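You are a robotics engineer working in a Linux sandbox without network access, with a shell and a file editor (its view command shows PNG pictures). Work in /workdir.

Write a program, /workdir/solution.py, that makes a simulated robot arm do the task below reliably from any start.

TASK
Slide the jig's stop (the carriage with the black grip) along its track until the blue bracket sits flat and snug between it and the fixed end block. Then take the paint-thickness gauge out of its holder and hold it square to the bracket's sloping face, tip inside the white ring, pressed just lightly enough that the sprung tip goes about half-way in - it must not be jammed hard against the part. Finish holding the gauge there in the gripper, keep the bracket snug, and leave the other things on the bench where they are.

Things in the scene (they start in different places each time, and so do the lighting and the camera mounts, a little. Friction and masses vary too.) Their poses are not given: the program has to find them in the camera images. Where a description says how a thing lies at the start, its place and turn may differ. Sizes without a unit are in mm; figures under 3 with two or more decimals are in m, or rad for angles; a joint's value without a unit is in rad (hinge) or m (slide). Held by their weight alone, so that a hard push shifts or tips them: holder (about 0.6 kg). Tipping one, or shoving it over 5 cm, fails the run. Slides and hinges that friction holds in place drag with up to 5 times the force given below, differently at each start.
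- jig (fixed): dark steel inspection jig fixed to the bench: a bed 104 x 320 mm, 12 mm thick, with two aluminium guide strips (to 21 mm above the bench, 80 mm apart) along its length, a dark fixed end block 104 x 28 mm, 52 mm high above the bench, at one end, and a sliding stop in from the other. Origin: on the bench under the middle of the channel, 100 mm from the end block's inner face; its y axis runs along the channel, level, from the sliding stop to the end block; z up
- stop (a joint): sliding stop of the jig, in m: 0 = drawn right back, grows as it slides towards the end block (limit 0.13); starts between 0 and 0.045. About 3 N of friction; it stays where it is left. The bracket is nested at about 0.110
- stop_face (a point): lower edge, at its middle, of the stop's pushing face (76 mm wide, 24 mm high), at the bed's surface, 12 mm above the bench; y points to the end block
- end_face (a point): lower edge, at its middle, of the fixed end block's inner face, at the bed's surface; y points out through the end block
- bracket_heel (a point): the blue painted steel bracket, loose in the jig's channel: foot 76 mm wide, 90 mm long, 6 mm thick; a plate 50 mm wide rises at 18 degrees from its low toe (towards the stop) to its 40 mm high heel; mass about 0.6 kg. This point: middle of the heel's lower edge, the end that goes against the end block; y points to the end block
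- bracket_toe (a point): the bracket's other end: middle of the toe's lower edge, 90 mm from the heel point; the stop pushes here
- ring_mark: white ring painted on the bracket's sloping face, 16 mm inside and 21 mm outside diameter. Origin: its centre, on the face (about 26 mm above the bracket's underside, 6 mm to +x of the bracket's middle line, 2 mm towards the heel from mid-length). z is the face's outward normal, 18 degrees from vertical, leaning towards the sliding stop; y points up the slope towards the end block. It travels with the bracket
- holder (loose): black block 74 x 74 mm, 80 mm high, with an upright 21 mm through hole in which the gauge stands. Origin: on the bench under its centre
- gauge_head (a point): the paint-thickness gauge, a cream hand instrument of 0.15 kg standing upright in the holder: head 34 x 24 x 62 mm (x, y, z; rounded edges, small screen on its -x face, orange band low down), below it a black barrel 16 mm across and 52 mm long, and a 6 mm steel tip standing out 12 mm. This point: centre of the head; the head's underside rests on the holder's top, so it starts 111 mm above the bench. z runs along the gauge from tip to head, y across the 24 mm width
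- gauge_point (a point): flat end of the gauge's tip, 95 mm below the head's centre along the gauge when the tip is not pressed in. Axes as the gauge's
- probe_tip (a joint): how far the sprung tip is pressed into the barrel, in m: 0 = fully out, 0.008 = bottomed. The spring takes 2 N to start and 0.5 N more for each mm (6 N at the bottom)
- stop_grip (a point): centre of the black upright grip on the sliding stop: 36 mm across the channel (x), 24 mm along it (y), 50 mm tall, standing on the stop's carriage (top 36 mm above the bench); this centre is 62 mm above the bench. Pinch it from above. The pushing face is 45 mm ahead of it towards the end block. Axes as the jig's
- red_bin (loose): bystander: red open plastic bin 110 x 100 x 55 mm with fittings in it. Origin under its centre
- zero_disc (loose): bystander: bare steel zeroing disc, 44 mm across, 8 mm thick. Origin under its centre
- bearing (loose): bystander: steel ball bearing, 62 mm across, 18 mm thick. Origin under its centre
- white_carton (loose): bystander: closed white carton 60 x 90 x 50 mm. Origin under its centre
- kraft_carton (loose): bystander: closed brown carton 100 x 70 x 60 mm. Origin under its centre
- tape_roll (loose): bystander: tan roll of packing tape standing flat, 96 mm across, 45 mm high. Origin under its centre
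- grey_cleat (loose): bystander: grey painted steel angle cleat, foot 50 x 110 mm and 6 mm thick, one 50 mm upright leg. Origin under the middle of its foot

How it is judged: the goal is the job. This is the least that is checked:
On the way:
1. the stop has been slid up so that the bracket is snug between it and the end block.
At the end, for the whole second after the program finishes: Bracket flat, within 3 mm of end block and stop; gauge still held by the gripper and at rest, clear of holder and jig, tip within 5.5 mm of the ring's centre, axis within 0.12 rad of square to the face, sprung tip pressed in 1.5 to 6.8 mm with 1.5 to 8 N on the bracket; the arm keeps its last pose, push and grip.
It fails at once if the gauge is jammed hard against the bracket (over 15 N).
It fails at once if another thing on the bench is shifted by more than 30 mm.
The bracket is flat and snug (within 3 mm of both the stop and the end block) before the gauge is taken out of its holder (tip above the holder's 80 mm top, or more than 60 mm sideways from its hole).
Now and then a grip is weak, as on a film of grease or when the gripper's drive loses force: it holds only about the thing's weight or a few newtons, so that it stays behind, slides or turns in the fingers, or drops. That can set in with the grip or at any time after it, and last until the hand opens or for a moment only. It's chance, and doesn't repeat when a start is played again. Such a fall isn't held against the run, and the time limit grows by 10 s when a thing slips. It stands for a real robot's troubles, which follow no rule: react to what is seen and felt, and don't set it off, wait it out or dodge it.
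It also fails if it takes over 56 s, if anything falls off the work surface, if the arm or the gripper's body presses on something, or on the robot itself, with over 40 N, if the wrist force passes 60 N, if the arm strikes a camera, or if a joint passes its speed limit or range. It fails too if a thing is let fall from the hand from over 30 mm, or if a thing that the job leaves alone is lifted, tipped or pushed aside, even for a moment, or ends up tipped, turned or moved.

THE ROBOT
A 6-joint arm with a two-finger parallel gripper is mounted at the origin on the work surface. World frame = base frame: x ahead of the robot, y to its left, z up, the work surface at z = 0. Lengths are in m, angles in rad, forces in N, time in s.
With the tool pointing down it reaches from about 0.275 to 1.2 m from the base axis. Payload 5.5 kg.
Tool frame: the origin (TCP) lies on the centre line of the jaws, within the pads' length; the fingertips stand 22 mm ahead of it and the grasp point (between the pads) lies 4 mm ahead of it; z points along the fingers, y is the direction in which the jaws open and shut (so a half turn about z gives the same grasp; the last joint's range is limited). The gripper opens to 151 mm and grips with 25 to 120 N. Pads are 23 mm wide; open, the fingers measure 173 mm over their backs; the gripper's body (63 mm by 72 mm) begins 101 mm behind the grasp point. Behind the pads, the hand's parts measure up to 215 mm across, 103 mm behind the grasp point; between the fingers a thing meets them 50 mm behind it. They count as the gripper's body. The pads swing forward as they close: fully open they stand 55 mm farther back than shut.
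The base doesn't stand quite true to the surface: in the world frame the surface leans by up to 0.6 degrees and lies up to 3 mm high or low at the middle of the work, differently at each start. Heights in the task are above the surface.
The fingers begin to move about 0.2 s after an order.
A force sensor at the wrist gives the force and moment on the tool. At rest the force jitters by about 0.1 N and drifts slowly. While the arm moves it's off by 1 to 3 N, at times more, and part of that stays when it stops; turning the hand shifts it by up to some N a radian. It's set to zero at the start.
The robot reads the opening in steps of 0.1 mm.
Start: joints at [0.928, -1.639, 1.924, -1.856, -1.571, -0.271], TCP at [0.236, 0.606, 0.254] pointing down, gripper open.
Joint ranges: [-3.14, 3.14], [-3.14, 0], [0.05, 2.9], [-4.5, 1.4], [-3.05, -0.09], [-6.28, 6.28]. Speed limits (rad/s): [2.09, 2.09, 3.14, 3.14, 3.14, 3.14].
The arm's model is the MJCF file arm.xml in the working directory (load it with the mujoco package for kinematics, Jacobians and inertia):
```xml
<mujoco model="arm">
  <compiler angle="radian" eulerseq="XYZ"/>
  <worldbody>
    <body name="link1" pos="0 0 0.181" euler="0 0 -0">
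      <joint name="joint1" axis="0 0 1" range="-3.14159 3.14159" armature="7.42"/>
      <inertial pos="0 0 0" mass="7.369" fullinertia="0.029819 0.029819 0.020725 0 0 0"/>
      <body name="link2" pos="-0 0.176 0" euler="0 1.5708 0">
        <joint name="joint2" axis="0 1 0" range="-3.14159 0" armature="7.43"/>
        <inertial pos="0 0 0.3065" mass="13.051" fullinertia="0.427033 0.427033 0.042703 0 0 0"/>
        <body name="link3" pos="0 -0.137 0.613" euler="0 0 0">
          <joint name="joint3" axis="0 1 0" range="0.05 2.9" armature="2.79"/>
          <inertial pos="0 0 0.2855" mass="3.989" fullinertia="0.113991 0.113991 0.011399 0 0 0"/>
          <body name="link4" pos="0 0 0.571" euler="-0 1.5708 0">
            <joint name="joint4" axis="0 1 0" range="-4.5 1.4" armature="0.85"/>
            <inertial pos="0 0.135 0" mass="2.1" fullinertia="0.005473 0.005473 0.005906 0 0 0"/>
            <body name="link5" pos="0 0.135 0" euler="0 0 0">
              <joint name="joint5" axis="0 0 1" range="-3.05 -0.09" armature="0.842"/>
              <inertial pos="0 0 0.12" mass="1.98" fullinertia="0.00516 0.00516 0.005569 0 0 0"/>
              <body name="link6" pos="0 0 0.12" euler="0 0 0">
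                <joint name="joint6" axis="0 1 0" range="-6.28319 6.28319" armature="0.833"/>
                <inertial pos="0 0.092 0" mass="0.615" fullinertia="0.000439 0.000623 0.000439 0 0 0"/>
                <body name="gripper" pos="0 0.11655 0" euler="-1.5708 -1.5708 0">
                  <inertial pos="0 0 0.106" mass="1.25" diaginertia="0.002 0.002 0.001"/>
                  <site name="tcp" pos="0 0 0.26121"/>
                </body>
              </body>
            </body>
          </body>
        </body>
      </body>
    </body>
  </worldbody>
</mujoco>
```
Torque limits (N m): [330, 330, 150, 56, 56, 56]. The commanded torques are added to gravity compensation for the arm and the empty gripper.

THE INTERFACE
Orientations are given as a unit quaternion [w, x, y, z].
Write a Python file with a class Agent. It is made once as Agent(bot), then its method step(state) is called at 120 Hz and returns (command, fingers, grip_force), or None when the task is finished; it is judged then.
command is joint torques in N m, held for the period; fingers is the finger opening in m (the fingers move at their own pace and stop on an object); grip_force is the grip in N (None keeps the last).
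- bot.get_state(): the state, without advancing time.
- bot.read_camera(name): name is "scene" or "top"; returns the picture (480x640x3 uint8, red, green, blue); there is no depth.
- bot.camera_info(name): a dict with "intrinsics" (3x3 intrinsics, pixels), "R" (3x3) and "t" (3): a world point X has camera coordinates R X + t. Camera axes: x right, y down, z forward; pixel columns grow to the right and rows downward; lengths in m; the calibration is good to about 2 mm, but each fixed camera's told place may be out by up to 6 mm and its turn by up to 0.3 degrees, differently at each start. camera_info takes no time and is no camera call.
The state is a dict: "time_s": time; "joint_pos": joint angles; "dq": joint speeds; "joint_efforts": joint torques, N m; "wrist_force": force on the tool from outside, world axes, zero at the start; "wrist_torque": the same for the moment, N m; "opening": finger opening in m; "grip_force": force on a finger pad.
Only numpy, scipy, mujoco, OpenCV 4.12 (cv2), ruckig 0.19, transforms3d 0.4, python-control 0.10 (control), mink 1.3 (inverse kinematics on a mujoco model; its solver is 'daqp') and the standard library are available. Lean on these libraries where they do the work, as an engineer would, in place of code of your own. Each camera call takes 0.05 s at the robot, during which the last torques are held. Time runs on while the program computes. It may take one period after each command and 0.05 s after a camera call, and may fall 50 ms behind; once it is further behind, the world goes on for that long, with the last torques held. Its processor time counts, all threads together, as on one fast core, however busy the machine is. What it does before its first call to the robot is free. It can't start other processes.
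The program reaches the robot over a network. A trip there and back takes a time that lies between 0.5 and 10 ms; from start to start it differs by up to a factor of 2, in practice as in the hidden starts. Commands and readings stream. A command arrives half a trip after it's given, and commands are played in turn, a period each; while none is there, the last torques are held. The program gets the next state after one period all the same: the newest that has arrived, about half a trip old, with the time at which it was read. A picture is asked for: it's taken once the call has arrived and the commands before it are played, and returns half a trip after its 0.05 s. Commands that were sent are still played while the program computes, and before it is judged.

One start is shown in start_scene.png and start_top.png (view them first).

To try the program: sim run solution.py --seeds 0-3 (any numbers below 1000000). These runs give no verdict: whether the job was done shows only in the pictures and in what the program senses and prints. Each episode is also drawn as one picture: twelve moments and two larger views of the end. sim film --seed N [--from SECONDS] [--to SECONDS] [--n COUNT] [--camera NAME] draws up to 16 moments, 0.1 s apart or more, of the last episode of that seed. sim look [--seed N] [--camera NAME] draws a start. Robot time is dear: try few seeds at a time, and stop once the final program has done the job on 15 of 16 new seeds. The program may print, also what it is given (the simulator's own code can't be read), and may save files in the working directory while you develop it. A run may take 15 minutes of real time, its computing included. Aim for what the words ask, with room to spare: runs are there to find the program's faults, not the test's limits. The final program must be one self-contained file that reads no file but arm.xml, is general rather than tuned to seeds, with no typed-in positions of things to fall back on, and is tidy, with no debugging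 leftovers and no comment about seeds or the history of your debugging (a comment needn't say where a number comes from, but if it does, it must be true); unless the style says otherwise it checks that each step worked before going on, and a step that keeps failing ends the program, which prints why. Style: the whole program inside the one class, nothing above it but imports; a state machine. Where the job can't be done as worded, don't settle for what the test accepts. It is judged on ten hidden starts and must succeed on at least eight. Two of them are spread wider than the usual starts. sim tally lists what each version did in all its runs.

View /workdir/start_scene.png

View /workdir/start_top.png

```bash
cd /workdir; ls -la; cat arm.xml | head -5; sim --help; sim run --help; sim look --help; sim film --help; nproc; python -V
```

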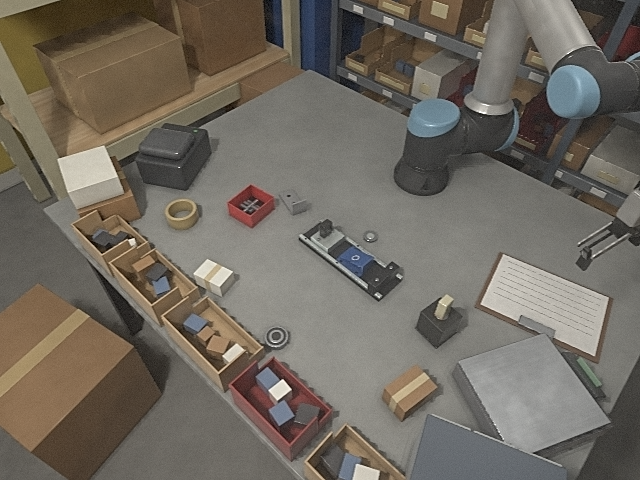

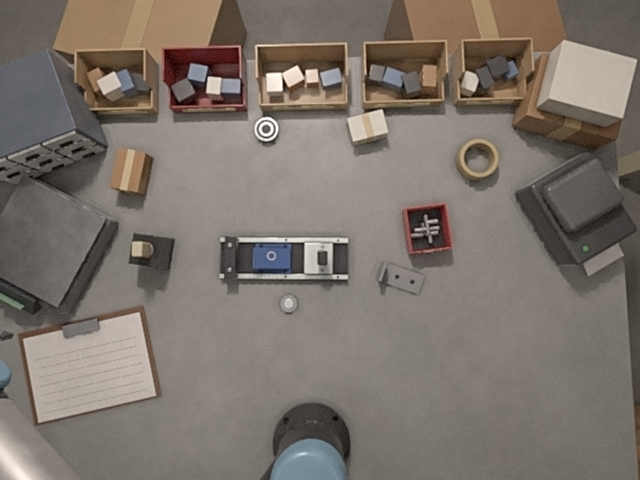

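```text
total 920
drwxr-xr-x  3 agent agent   4096 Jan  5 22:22 .
drwxr-xr-x 23 root  root    4096 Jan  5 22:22 ..
-rw-r--r--  1 agent agent   1917 Jan  1  1970 arm.xml
drwxr-xr-x  2 agent agent   4096 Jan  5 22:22 pics
-rw-r--r--  1 agent agent 503691 Jan  1  1970 start_scene.png
-rw-r--r--  1 agent agent 419143 Jan  1  1970 start_top.png
<mujoco model="arm">
  <compiler angle="radian" eulerseq="XYZ"/>
  <worldbody>
    <body name="link1" pos="0 0 0.181" euler="0 0 -0">
      <joint name="joint1" axis="0 0 1" range="-3.14159 3.14159" armature="7.42"/>
usage: sim [-h] {run,look,film,tally} ...

positional arguments:
  {run,look,film,tally}

options:
  -h, --help            show this help message and exit
usage: sim run [-h] [--seeds SEEDS] [--film] program

positional arguments:
  program

options:
  -h, --help     show this help message and exit
  --seeds SEEDS
  --film
usage: sim look [-h] [--seed SEED] [--camera CAMERA]

options:
  -h, --help       show this help message and exit
  --seed SEED
  --camera CAMERA
usage: sim film [-h] [--seed SEED] [--from START] [--to STOP] [--n N]
                [--camera CAMERA]

options:
  -h, --help       show this help message and exit
  --seed SEED
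  --from START
  --to STOP
  --n N
  --camera CAMERA
4
Python 3.13.15
```

```bash
cd /workdir; mkdir -p data; for s in 0 1; do sim look --seed $s; done; sim look --seed 2 --camera top; ls -la pics . ; sim tally; python -c "import matplotlib; print('mpl')"; python -c "import PIL; print('pil')"
```

```text
picture: /workdir/pics/look_1.png
picture: /workdir/pics/look_2.png
picture: /workdir/pics/look_3.png
.:
total 924
drwxr-xr-x  4 agent agent   4096 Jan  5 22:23 .
drwxr-xr-x 23 root  root    4096 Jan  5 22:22 ..
-rw-r--r--  1 agent agent   1917 Jan  1  1970 arm.xml
drwxr-xr-x  2 agent agent   4096 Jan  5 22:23 data
drwxr-xr-x  2 agent agent   4096 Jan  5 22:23 pics
-rw-r--r--  1 agent agent 503691 Jan  1  1970 start_scene.png
-rw-r--r--  1 agent agent 419143 Jan  1  1970 start_top.png

pics:
total 1404
drwxr-xr-x 2 agent agent   4096 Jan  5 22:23 .
drwxr-xr-x 4 agent agent   4096 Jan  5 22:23 ..
-rw-r--r-- 1 agent agent 503420 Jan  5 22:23 look_1.png
-rw-r--r-- 1 agent agent 506848 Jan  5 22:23 look_2.png
-rw-r--r-- 1 agent agent 415273 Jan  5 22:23 look_3.png
no runs yet
mpl
pil
```

```bash
cd /workdir; cat > cap.py <<'E'
import numpy as np, pickle, glob
class Agent:
    def __init__(s,bot):
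        s.bot=bot
    def step(s,st):
        d={'st':st}
        for c in('top','scene'):
            d[c]=[s.bot.read_camera(c) for _ in range(4)]
            d[c+'_i']=s.bot.camera_info(c)
        import time
        n=len(glob.glob('/workdir/data/c*.pkl'))
        name='/workdir/data/c%d.pkl'%(abs(int(d['top_i']['t'][0]*1e7))%1000000)
        pickle.dump(d,open(name,'wb'))
        print(name)
        if n==0: print(st,d['top_i'],d['scene_i'])
        return None
E
time sim run cap.py --seeds 0-11
```

```text
seed 0: ran (1.74 s)
  peaks (forces smoothed over 0.04 s; joint_speed as a share of its limit): {'wrist_N': 0.51, 'joint_speed': 0.0}
  printed:
    /workdir/data/c328366.pkl
seed 1: ran (1.74 s)
  peaks (forces smoothed over 0.04 s; joint_speed as a share of its limit): {'wrist_N': 0.5, 'joint_speed': 0.0}
  printed:
    /workdir/data/c451920.pkl
seed 2: ran (1.76 s)
  peaks (forces smoothed over 0.04 s; joint_speed as a share of its limit): {'wrist_N': 0.49, 'joint_speed': 0.0}
  printed:
    /workdir/data/c3940.pkl
    {'time_s': 0.0, 'joint_pos': array([ 0.92800814, -1.63832378,  1.92515805, -1.85599164, -1.57080404,
           -0.27099243]), 'dq': array([-0.0003815 , -0.00052092,  0.00075772,  0.00043252,  0.00073397,
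           -0.00093509]), 'joint_efforts': array([ 1.36044595e-01, -4.10187057e+01, -4.70652666e+01, -4.54213495e+00,
           -1.34509719e-02, -2.77320170e-02]), 'wrist_force': array([0., 0., 0.]), 'wrist_torque': array([-0.00014214,  0.00134516,  0.00101438]), 'grip_force': 0.0, 'opening': 0.150855} {'intrinsics': array([[497.91002817,   0.        , 320.47766898],
           [  0.        , 497.91002817, 236.4463023 ],
           [  0.        ,   0.        ,   1.        ]]), 'R': array([[ 2.42107497e-03, -9.99315328e-01, -3.69190076e-02],
           [-9.96634829e-01,  6.13644453e-04, -8.19673156e-02],
           [ 8.19338501e-02,  3.69932178e-02, -9.95950976e-01]]), 't': array([-3.94006585e-04,  5.13897966e-01,  1.21646064e+00])} {'intrinsics': array([[468.63989723,   0.        , 320.14552963],
           [  0.        , 468.63989723, 235.46565165],
           [  0.        ,   0.        ,   1.        ]]), 'R': array([[-0.71211246,  0.70184649,  0.01753145],
           [ 0.52890722,  0.55273029, -0.64400806],
           [-0.46168496, -0.44933365, -0.7648178 ]]), 't': array([ 0.37702057, -0.20266886,  1.61549269])}
seed 3: ran (1.75 s)
  peaks (forces smoothed over 0.04 s; joint_speed as a share of its limit): {'wrist_N': 0.5, 'joint_speed': 0.0}
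  printed:
    /workdir/data/c405557.pkl
seed 4: ran (1.76 s)
  peaks (forces smoothed over 0.04 s; joint_speed as a share of its limit): {'wrist_N': 0.5, 'joint_speed': 0.0}
  printed:
    /workdir/data/c223473.pkl
seed 5: ran (1.74 s)
  peaks (forces smoothed over 0.04 s; joint_speed as a share of its limit): {'wrist_N': 0.52, 'joint_speed': 0.0}
  printed:
    /workdir/data/c337906.pkl
seed 6: ran (1.74 s)
  peaks (forces smoothed over 0.04 s; joint_speed as a share of its limit): {'wrist_N': 0.5, 'joint_speed': 0.0}
  printed:
    /workdir/data/c478802.pkl
seed 7: ran (1.73 s)
  peaks (forces smoothed over 0.04 s; joint_speed as a share of its limit): {'wrist_N': 0.5, 'joint_speed': 0.0}
  printed:
    /workdir/data/c242583.pkl
seed 8: ran (1.76 s)
  peaks (forces smoothed over 0.04 s; joint_speed as a share of its limit): {'wrist_N': 0.52, 'joint_speed': 0.0}
  printed:
    /workdir/data/c370495.pkl
seed 9: ran (1.75 s)
  peaks (forces smoothed over 0.04 s; joint_speed as a share of its limit): {'wrist_N': 0.49, 'joint_speed': 0.0}
  printed:
    /workdir/data/c215871.pkl
seed 10: ran (1.75 s)
  peaks (forces smoothed over 0.04 s; joint_speed as a share of its limit): {'wrist_N': 0.49, 'joint_speed': 0.0}
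  printed:
    /workdir/data/c177027.pkl
seed 11: ran (1.73 s)
  peaks (forces smoothed over 0.04 s; joint_speed as a share of its limit): {'wrist_N': 0.5, 'joint_speed': 0.0}
  printed:
    /workdir/data/c68353.pkl
12 run

real	0m24.282s
user	0m0.049s
sys	0m0.020s
```

```bash
cd /workdir; i=0; for n in 328366 451920 3940 405557 223473 337906 478802 242583 370495 215871 177027 68353; do mv data/c$n.pkl data/s$i.pkl; i=$((i+1)); done
cat > v.py <<'E'
import pickle,numpy as np,cv2
np.set_printoptions(precision=3,suppress=True)
D=[pickle.load(open(f'data/s{i}.pkl','rb')) for i in range(12)]
for c in('top','scene'):
    ims=[d[c][0] for d in D]
    m=np.vstack([np.hstack(ims[i*3:i*3+3]) for i in range(4)])
    cv2.imwrite(f'pics/all_{c}.png',m[...,::-1])
    for d in D:
        I=d[c+'_i'];print(c,-I['R'].T@I['t'],I['R'][2],I['intrinsics'][[0,0,1],[0,2,2]],np.std(np.array(d[c],float),0,ddof=1).mean())
E
python v.py
```

View /workdir/pics/all_top.png

View /workdir/pics/all_scene.png

```text
top [ 0.418 -0.036  1.274] [ 0.084  0.007 -0.996] [497.91  320.478 236.446] 2.041268076278238
top [ 0.427 -0.008  1.254] [ 0.079 -0.024 -0.997] [497.91  320.478 236.446] 1.8445350387129762
top [ 0.413 -0.046  1.254] [ 0.082  0.037 -0.996] [497.91  320.478 236.446] 1.9795013769176715
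top [ 0.431 -0.044  1.284] [ 0.055  0.009 -0.998] [497.91  320.478 236.446] 1.966574924583994
top [ 0.441 -0.035  1.281] [ 0.077 -0.001 -0.997] [497.91  320.478 236.446] 1.9769772553353528
top [ 0.421 -0.04   1.284] [ 0.074  0.002 -0.997] [497.91  320.478 236.446] 1.9059296141130522
top [ 0.421 -0.027  1.255] [ 0.094 -0.009 -0.996] [497.91  320.478 236.446] 2.0694841269557127
top [ 0.396 -0.039  1.263] [ 0.104  0.024 -0.994] [497.91  320.478 236.446] 1.866693012303785
top [ 0.421 -0.014  1.288] [ 0.079 -0.009 -0.997] [497.91  320.478 236.446] 2.044126701189908
top [ 0.44 -0.03  1.27] [ 0.079  0.014 -0.997] [497.91  320.478 236.446] 1.93821725995497
top [ 0.422 -0.041  1.276] [ 0.081  0.034 -0.996] [497.91  320.478 236.446] 1.8802463463434667
top [ 0.423 -0.024  1.284] [ 0.057  0.012 -0.998] [497.91  320.478 236.446] 1.902725663387556
scene [1.151 0.549 1.105] [-0.481 -0.433 -0.762] [468.64  320.146 235.466] 2.8997769625119174
scene [1.144 0.576 1.094] [-0.456 -0.456 -0.764] [468.64  320.146 235.466] 2.9106537330575795
scene [1.122 0.573 1.098] [-0.462 -0.449 -0.765] [468.64  320.146 235.466] 2.9361449518557037
scene [1.13  0.578 1.1  ] [-0.459 -0.469 -0.754] [468.64  320.146 235.466] 2.9207464738785607
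scene [1.17  0.573 1.087] [-0.509 -0.457 -0.729] [468.64  320.146 235.466] 3.10378777508439
scene [1.163 0.566 1.1  ] [-0.476 -0.459 -0.75 ] [468.64  320.146 235.466] 2.825048568079115
scene [1.161 0.581 1.103] [-0.483 -0.449 -0.752] [468.64  320.146 235.466] 3.0684785256330116
scene [1.121 0.552 1.083] [-0.462 -0.448 -0.765] [468.64  320.146 235.466] 2.8679513356758153
scene [1.154 0.595 1.09 ] [-0.479 -0.468 -0.743] [468.64  320.146 235.466] 2.9813235429406117
scene [1.13  0.579 1.096] [-0.476 -0.444 -0.759] [468.64  320.146 235.466] 2.964411605426923
scene [1.169 0.564 1.076] [-0.481 -0.457 -0.748] [468.64  320.146 235.466] 2.8701605208461864
scene [1.129 0.573 1.105] [-0.455 -0.445 -0.771] [468.64  320.146 235.466] 3.1378969455744223
```

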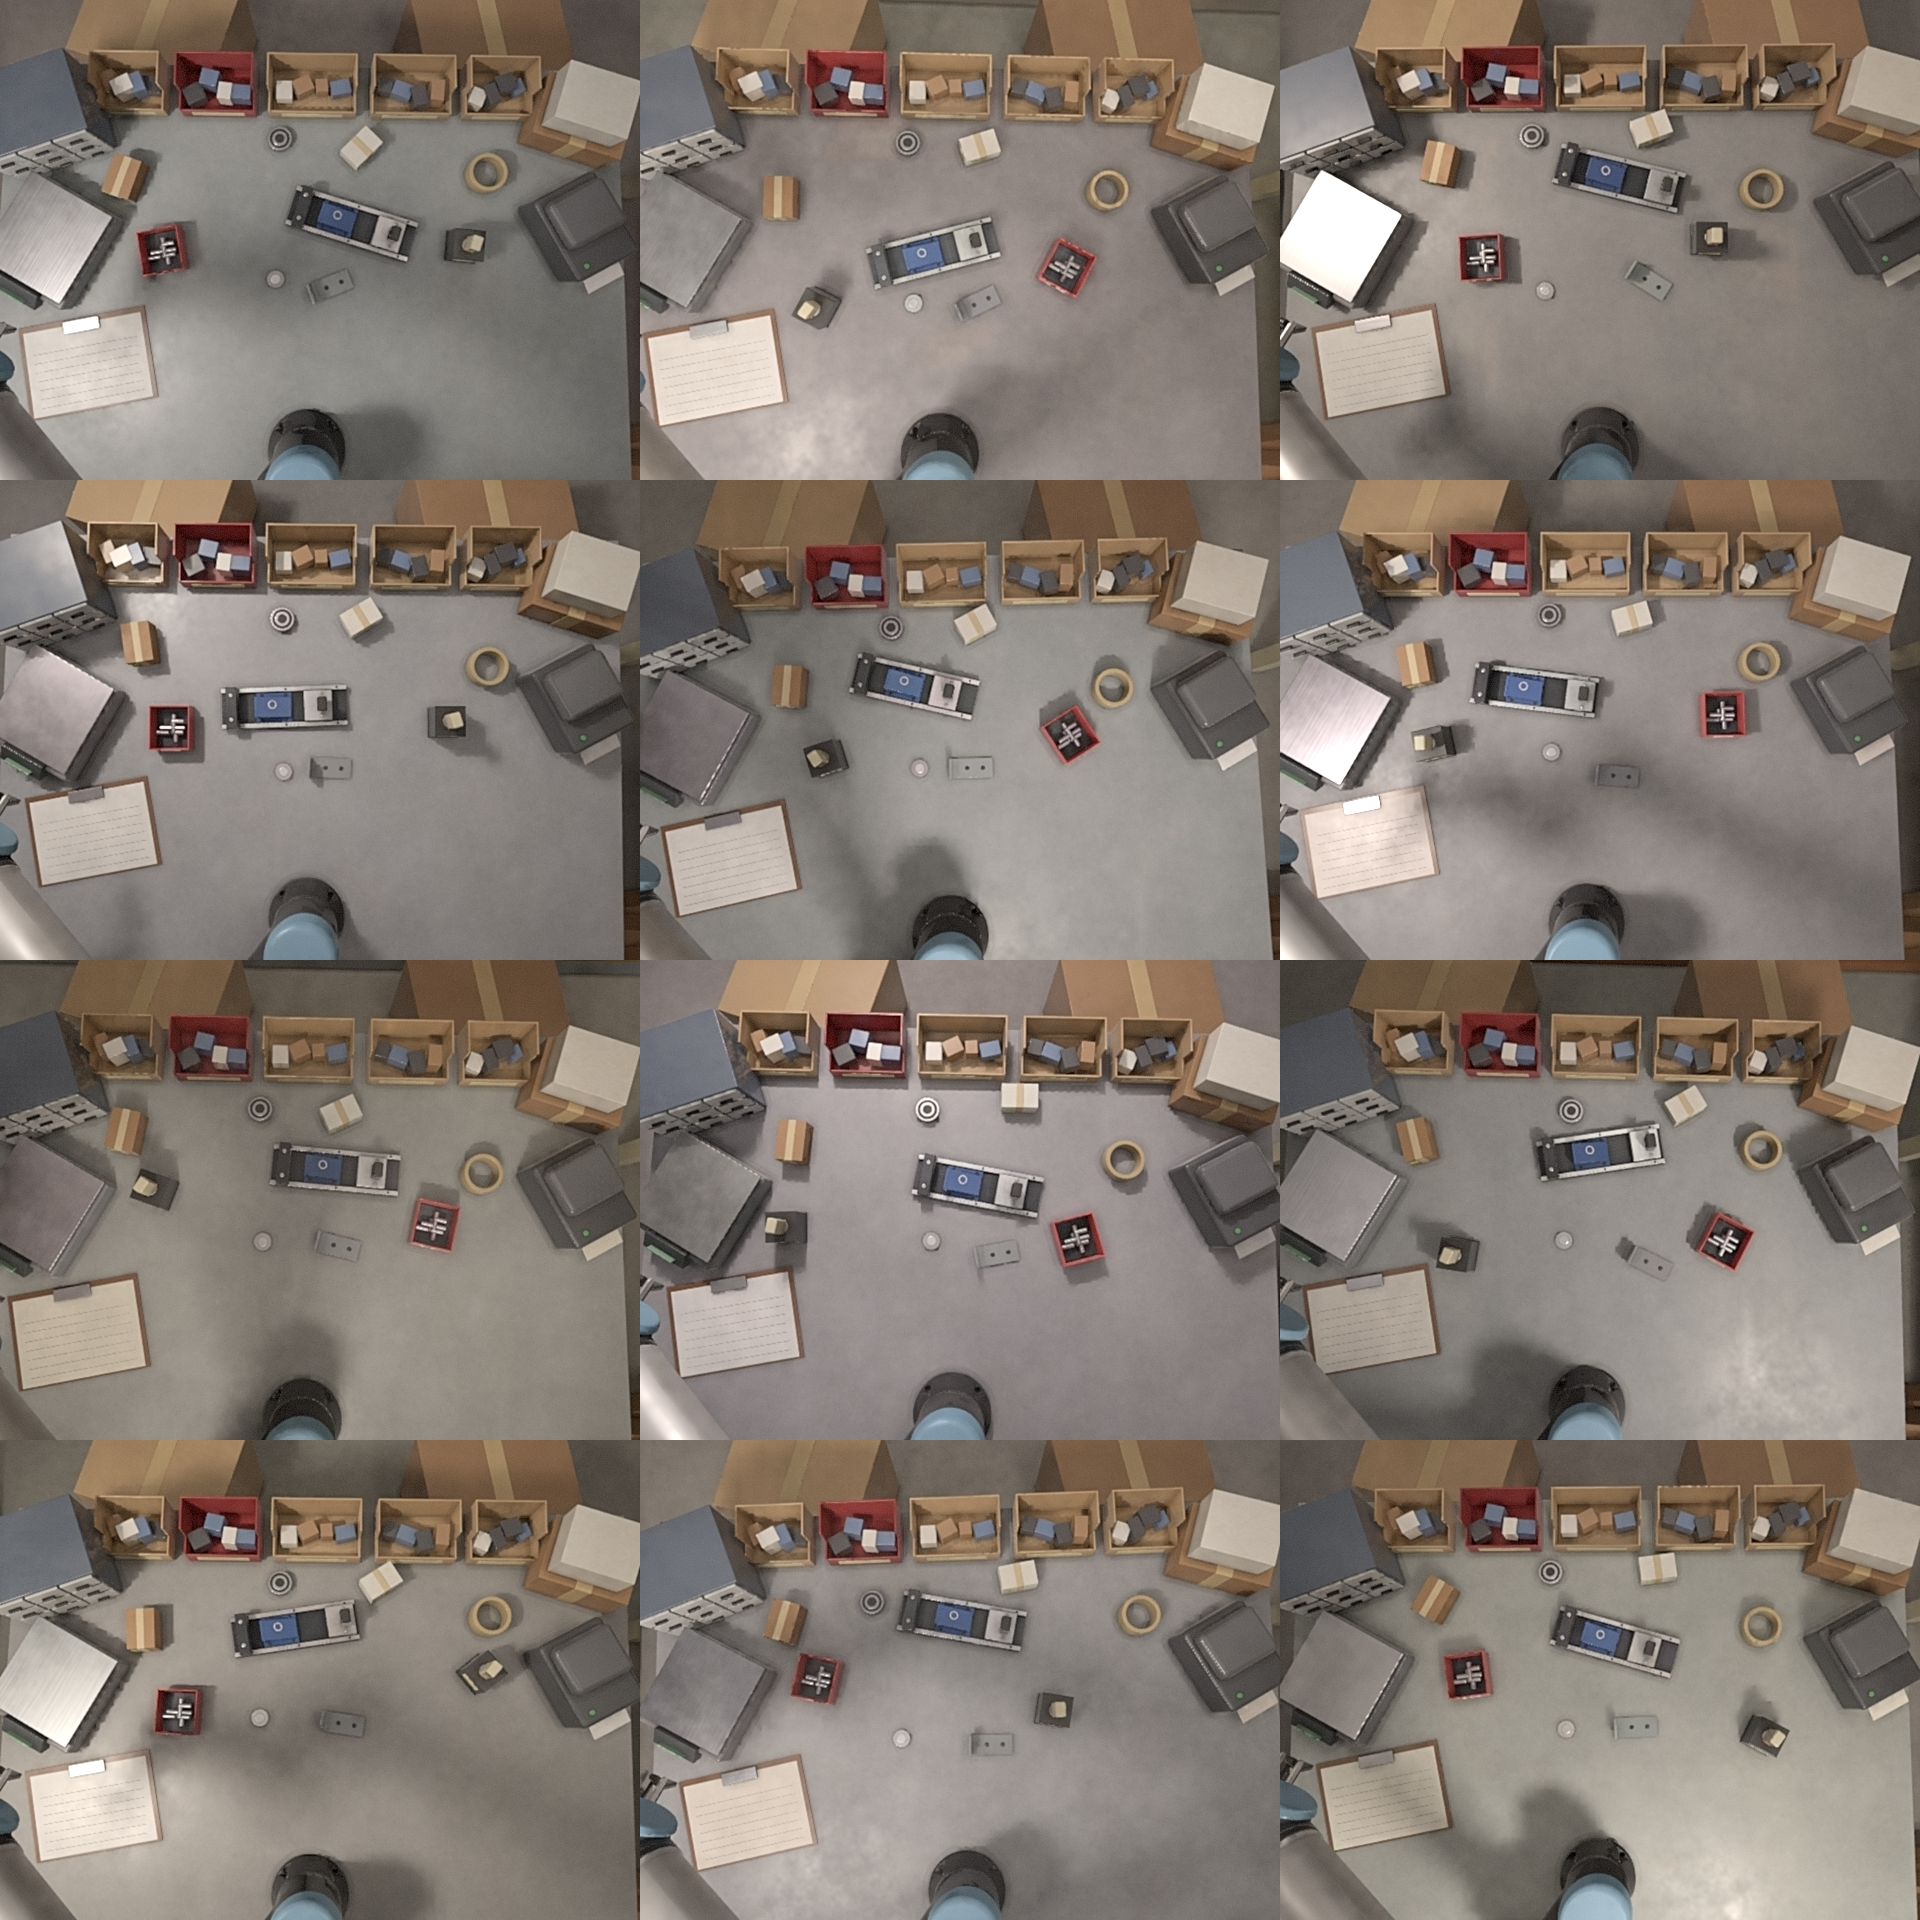

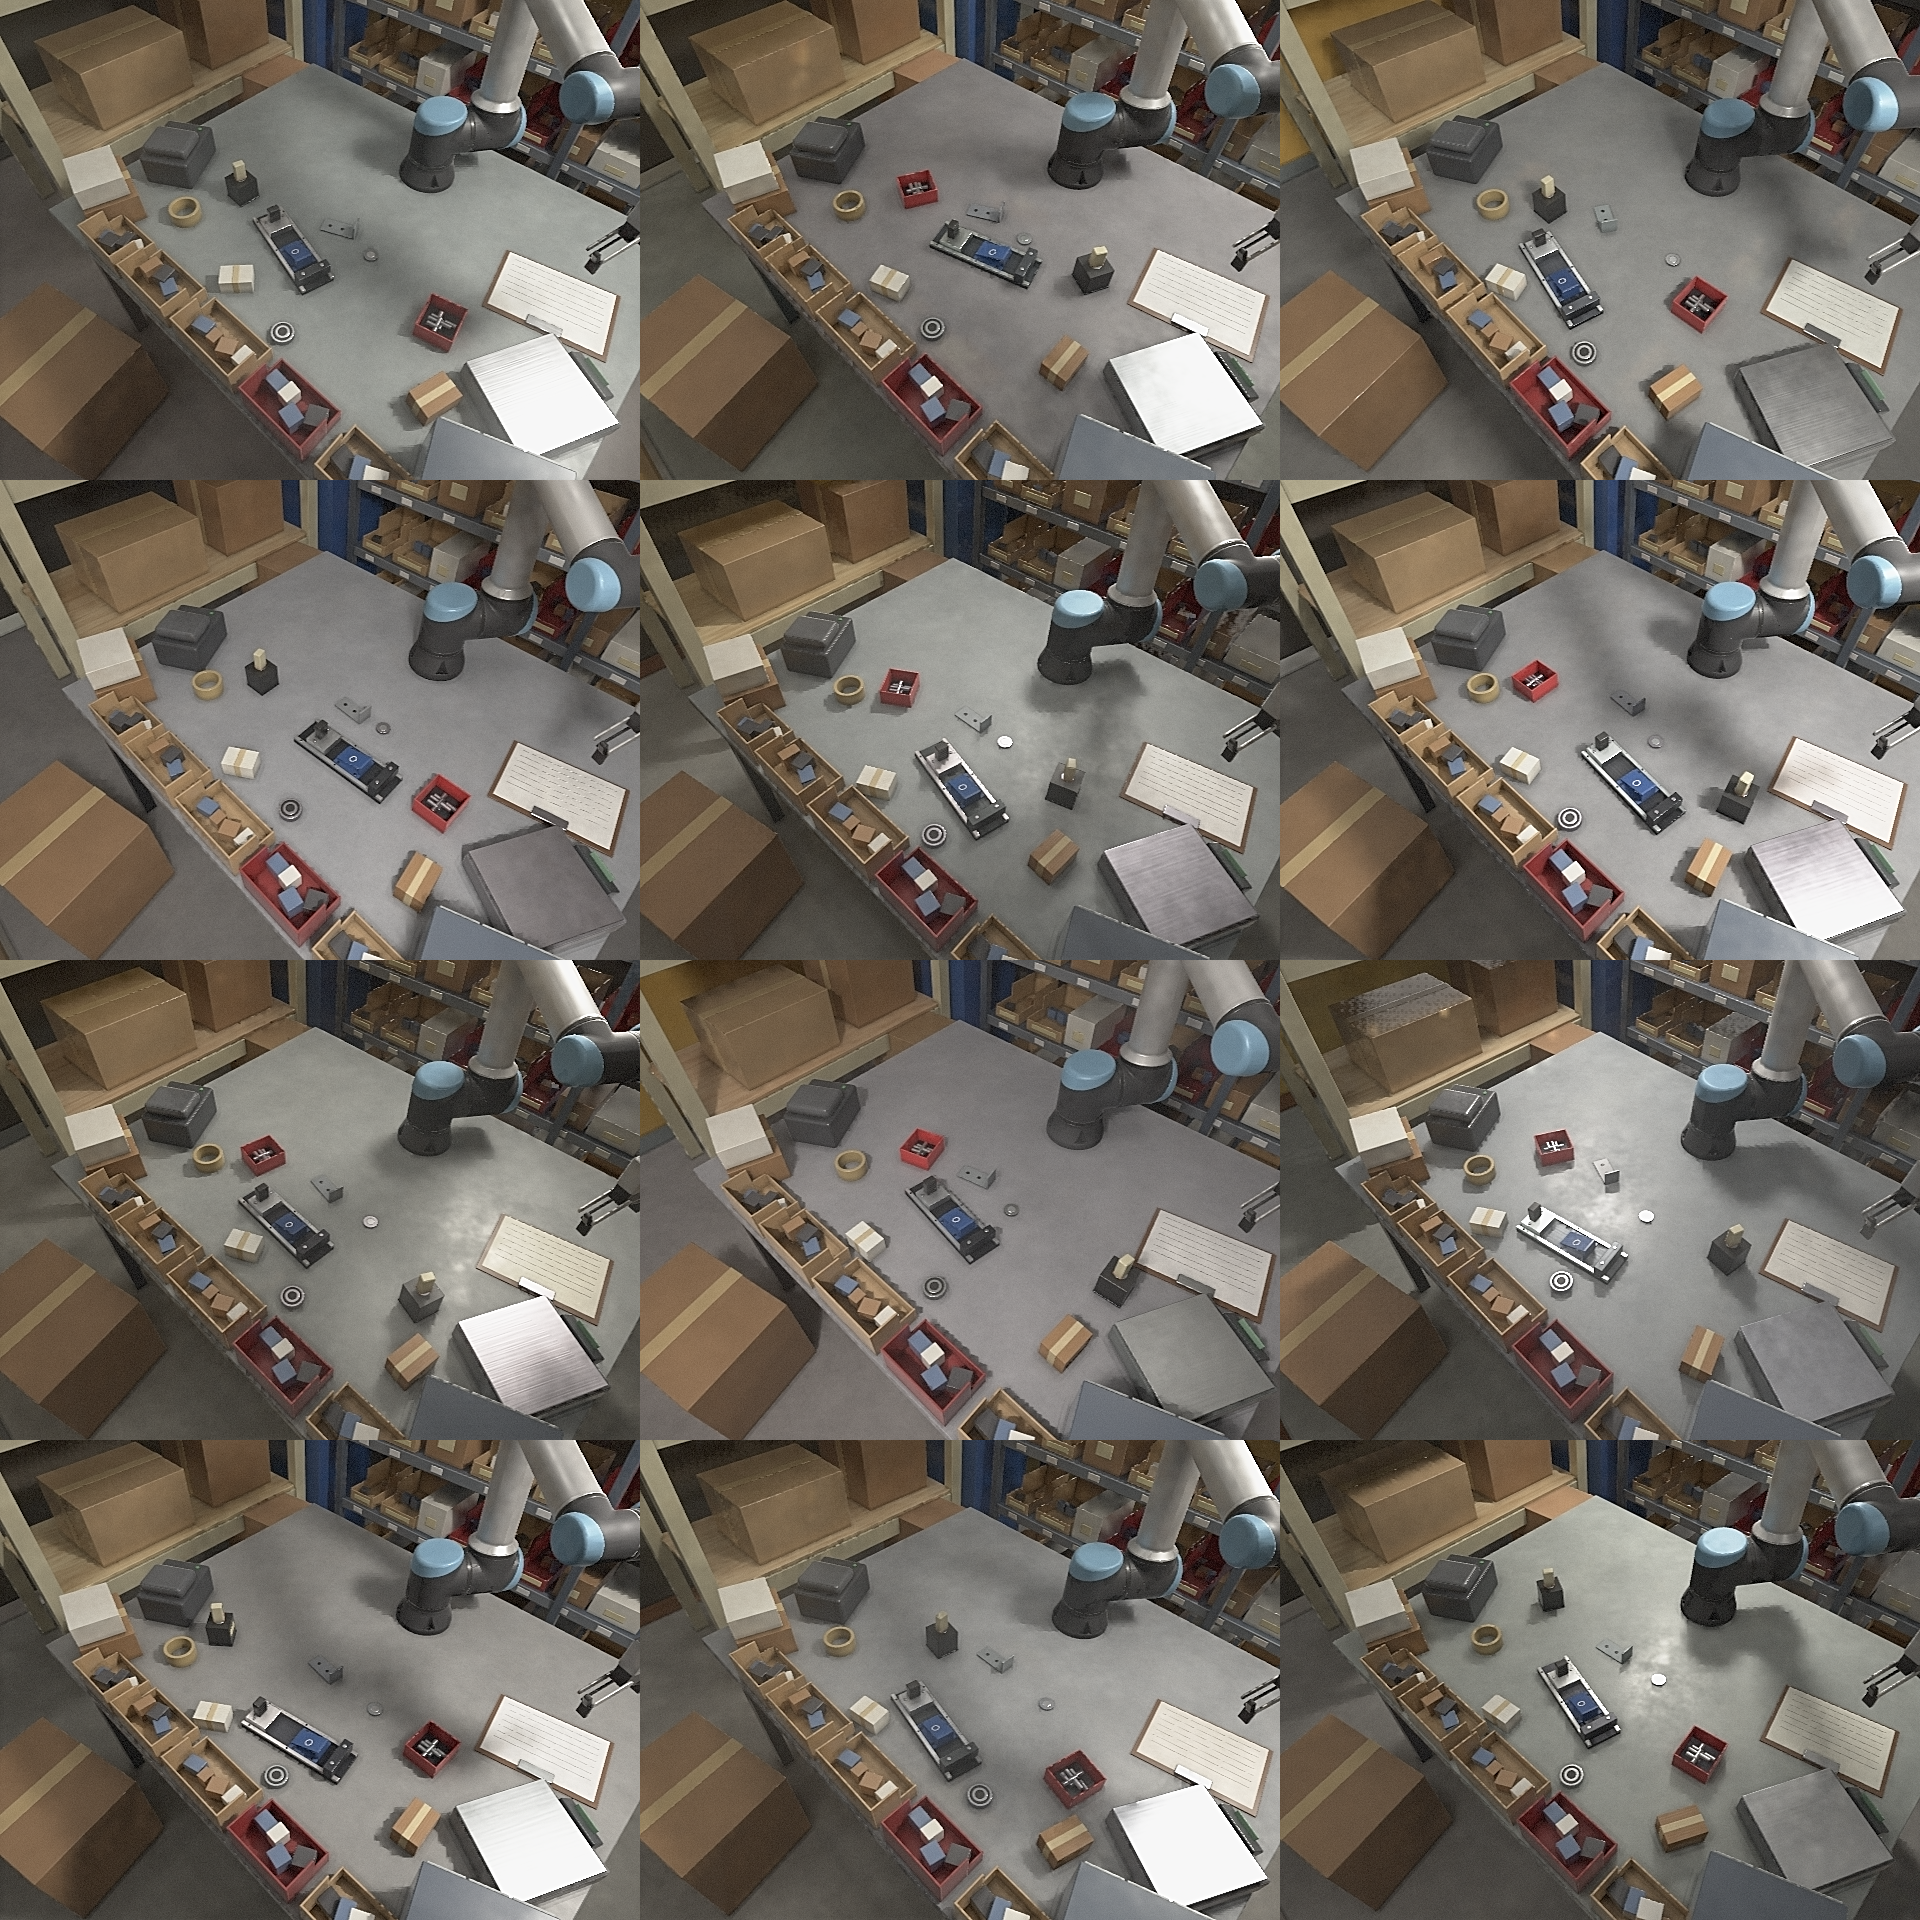

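```bash
cd /workdir; cat > v2.py <<'E'
import pickle,numpy as np,cv2
D=[pickle.load(open(f'data/s{i}.pkl','rb')) for i in range(12)]
hp=[(474,242),(167,310),(435,235),(455,240),(176,277),(142,263),(145,225),(133,265),(168,295),(492,229),(418,268),(494,299)]
def back(I,uv,z):
    C=-I['R'].T@I['t'];d=I['R'].T@np.linalg.inv(I['intrinsics'])@[*uv,1];return C+d*(z-C[2])/d[2]
def proj(I,X):
    p=I['intrinsics']@(I['R']@X+I['t']);return p[:2]/p[2]
def crop(im,uv,w,h,k): return cv2.resize(cv2.getRectSubPix(im,(w,h),(round(uv[0])+.5,round(uv[1])+.5)),None,fx=k,fy=k,interpolation=cv2.INTER_CUBIC)
T=[]
for d,h in zip(D,hp):
    X=back(d['top_i'],h,.135);print(X);X[2]=.08
    T.append(np.hstack([crop(np.mean(d[c],0).astype('uint8'),proj(d[c+'_i'],X),60,60,5) for c in('top','scene')]))
cv2.imwrite('pics/a.png',np.vstack([np.hstack(T[i*3:i*3+3]) for i in range(4)])[...,::-1])
T=[]
for i,h in[(0,(352,222)),(3,(286,226)),(8,(320,192))]:
    d=D[i];X=back(d['top_i'],h,.02)
    T.append(np.hstack([crop(np.mean(d[c],0).astype('uint8'),proj(d[c+'_i'],X),150,100,6) for c in('top','scene')]))
cv2.imwrite('pics/b.png',np.vstack(T)[...,::-1])
E
python v2.py
```

View /workdir/pics/a.png

View /workdir/pics/b.png

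```text
[ 0.50449548 -0.37956121  0.135     ]
[0.34693696 0.3028567  0.135     ]
[ 0.50761648 -0.26054501  0.135     ]
[ 0.4899241  -0.34450985  0.135     ]
[0.44523102 0.29689889 0.135     ]
[0.44795725 0.37446533 0.135     ]
[0.5455089  0.35947931 0.135     ]
[0.43657469 0.4140574  0.135     ]
[0.37011832 0.32217171 0.135     ]
[ 0.55343397 -0.40493724  0.135     ]
[ 0.4353299  -0.22205817  0.135     ]
[ 0.34459054 -0.40607897  0.135     ]
```

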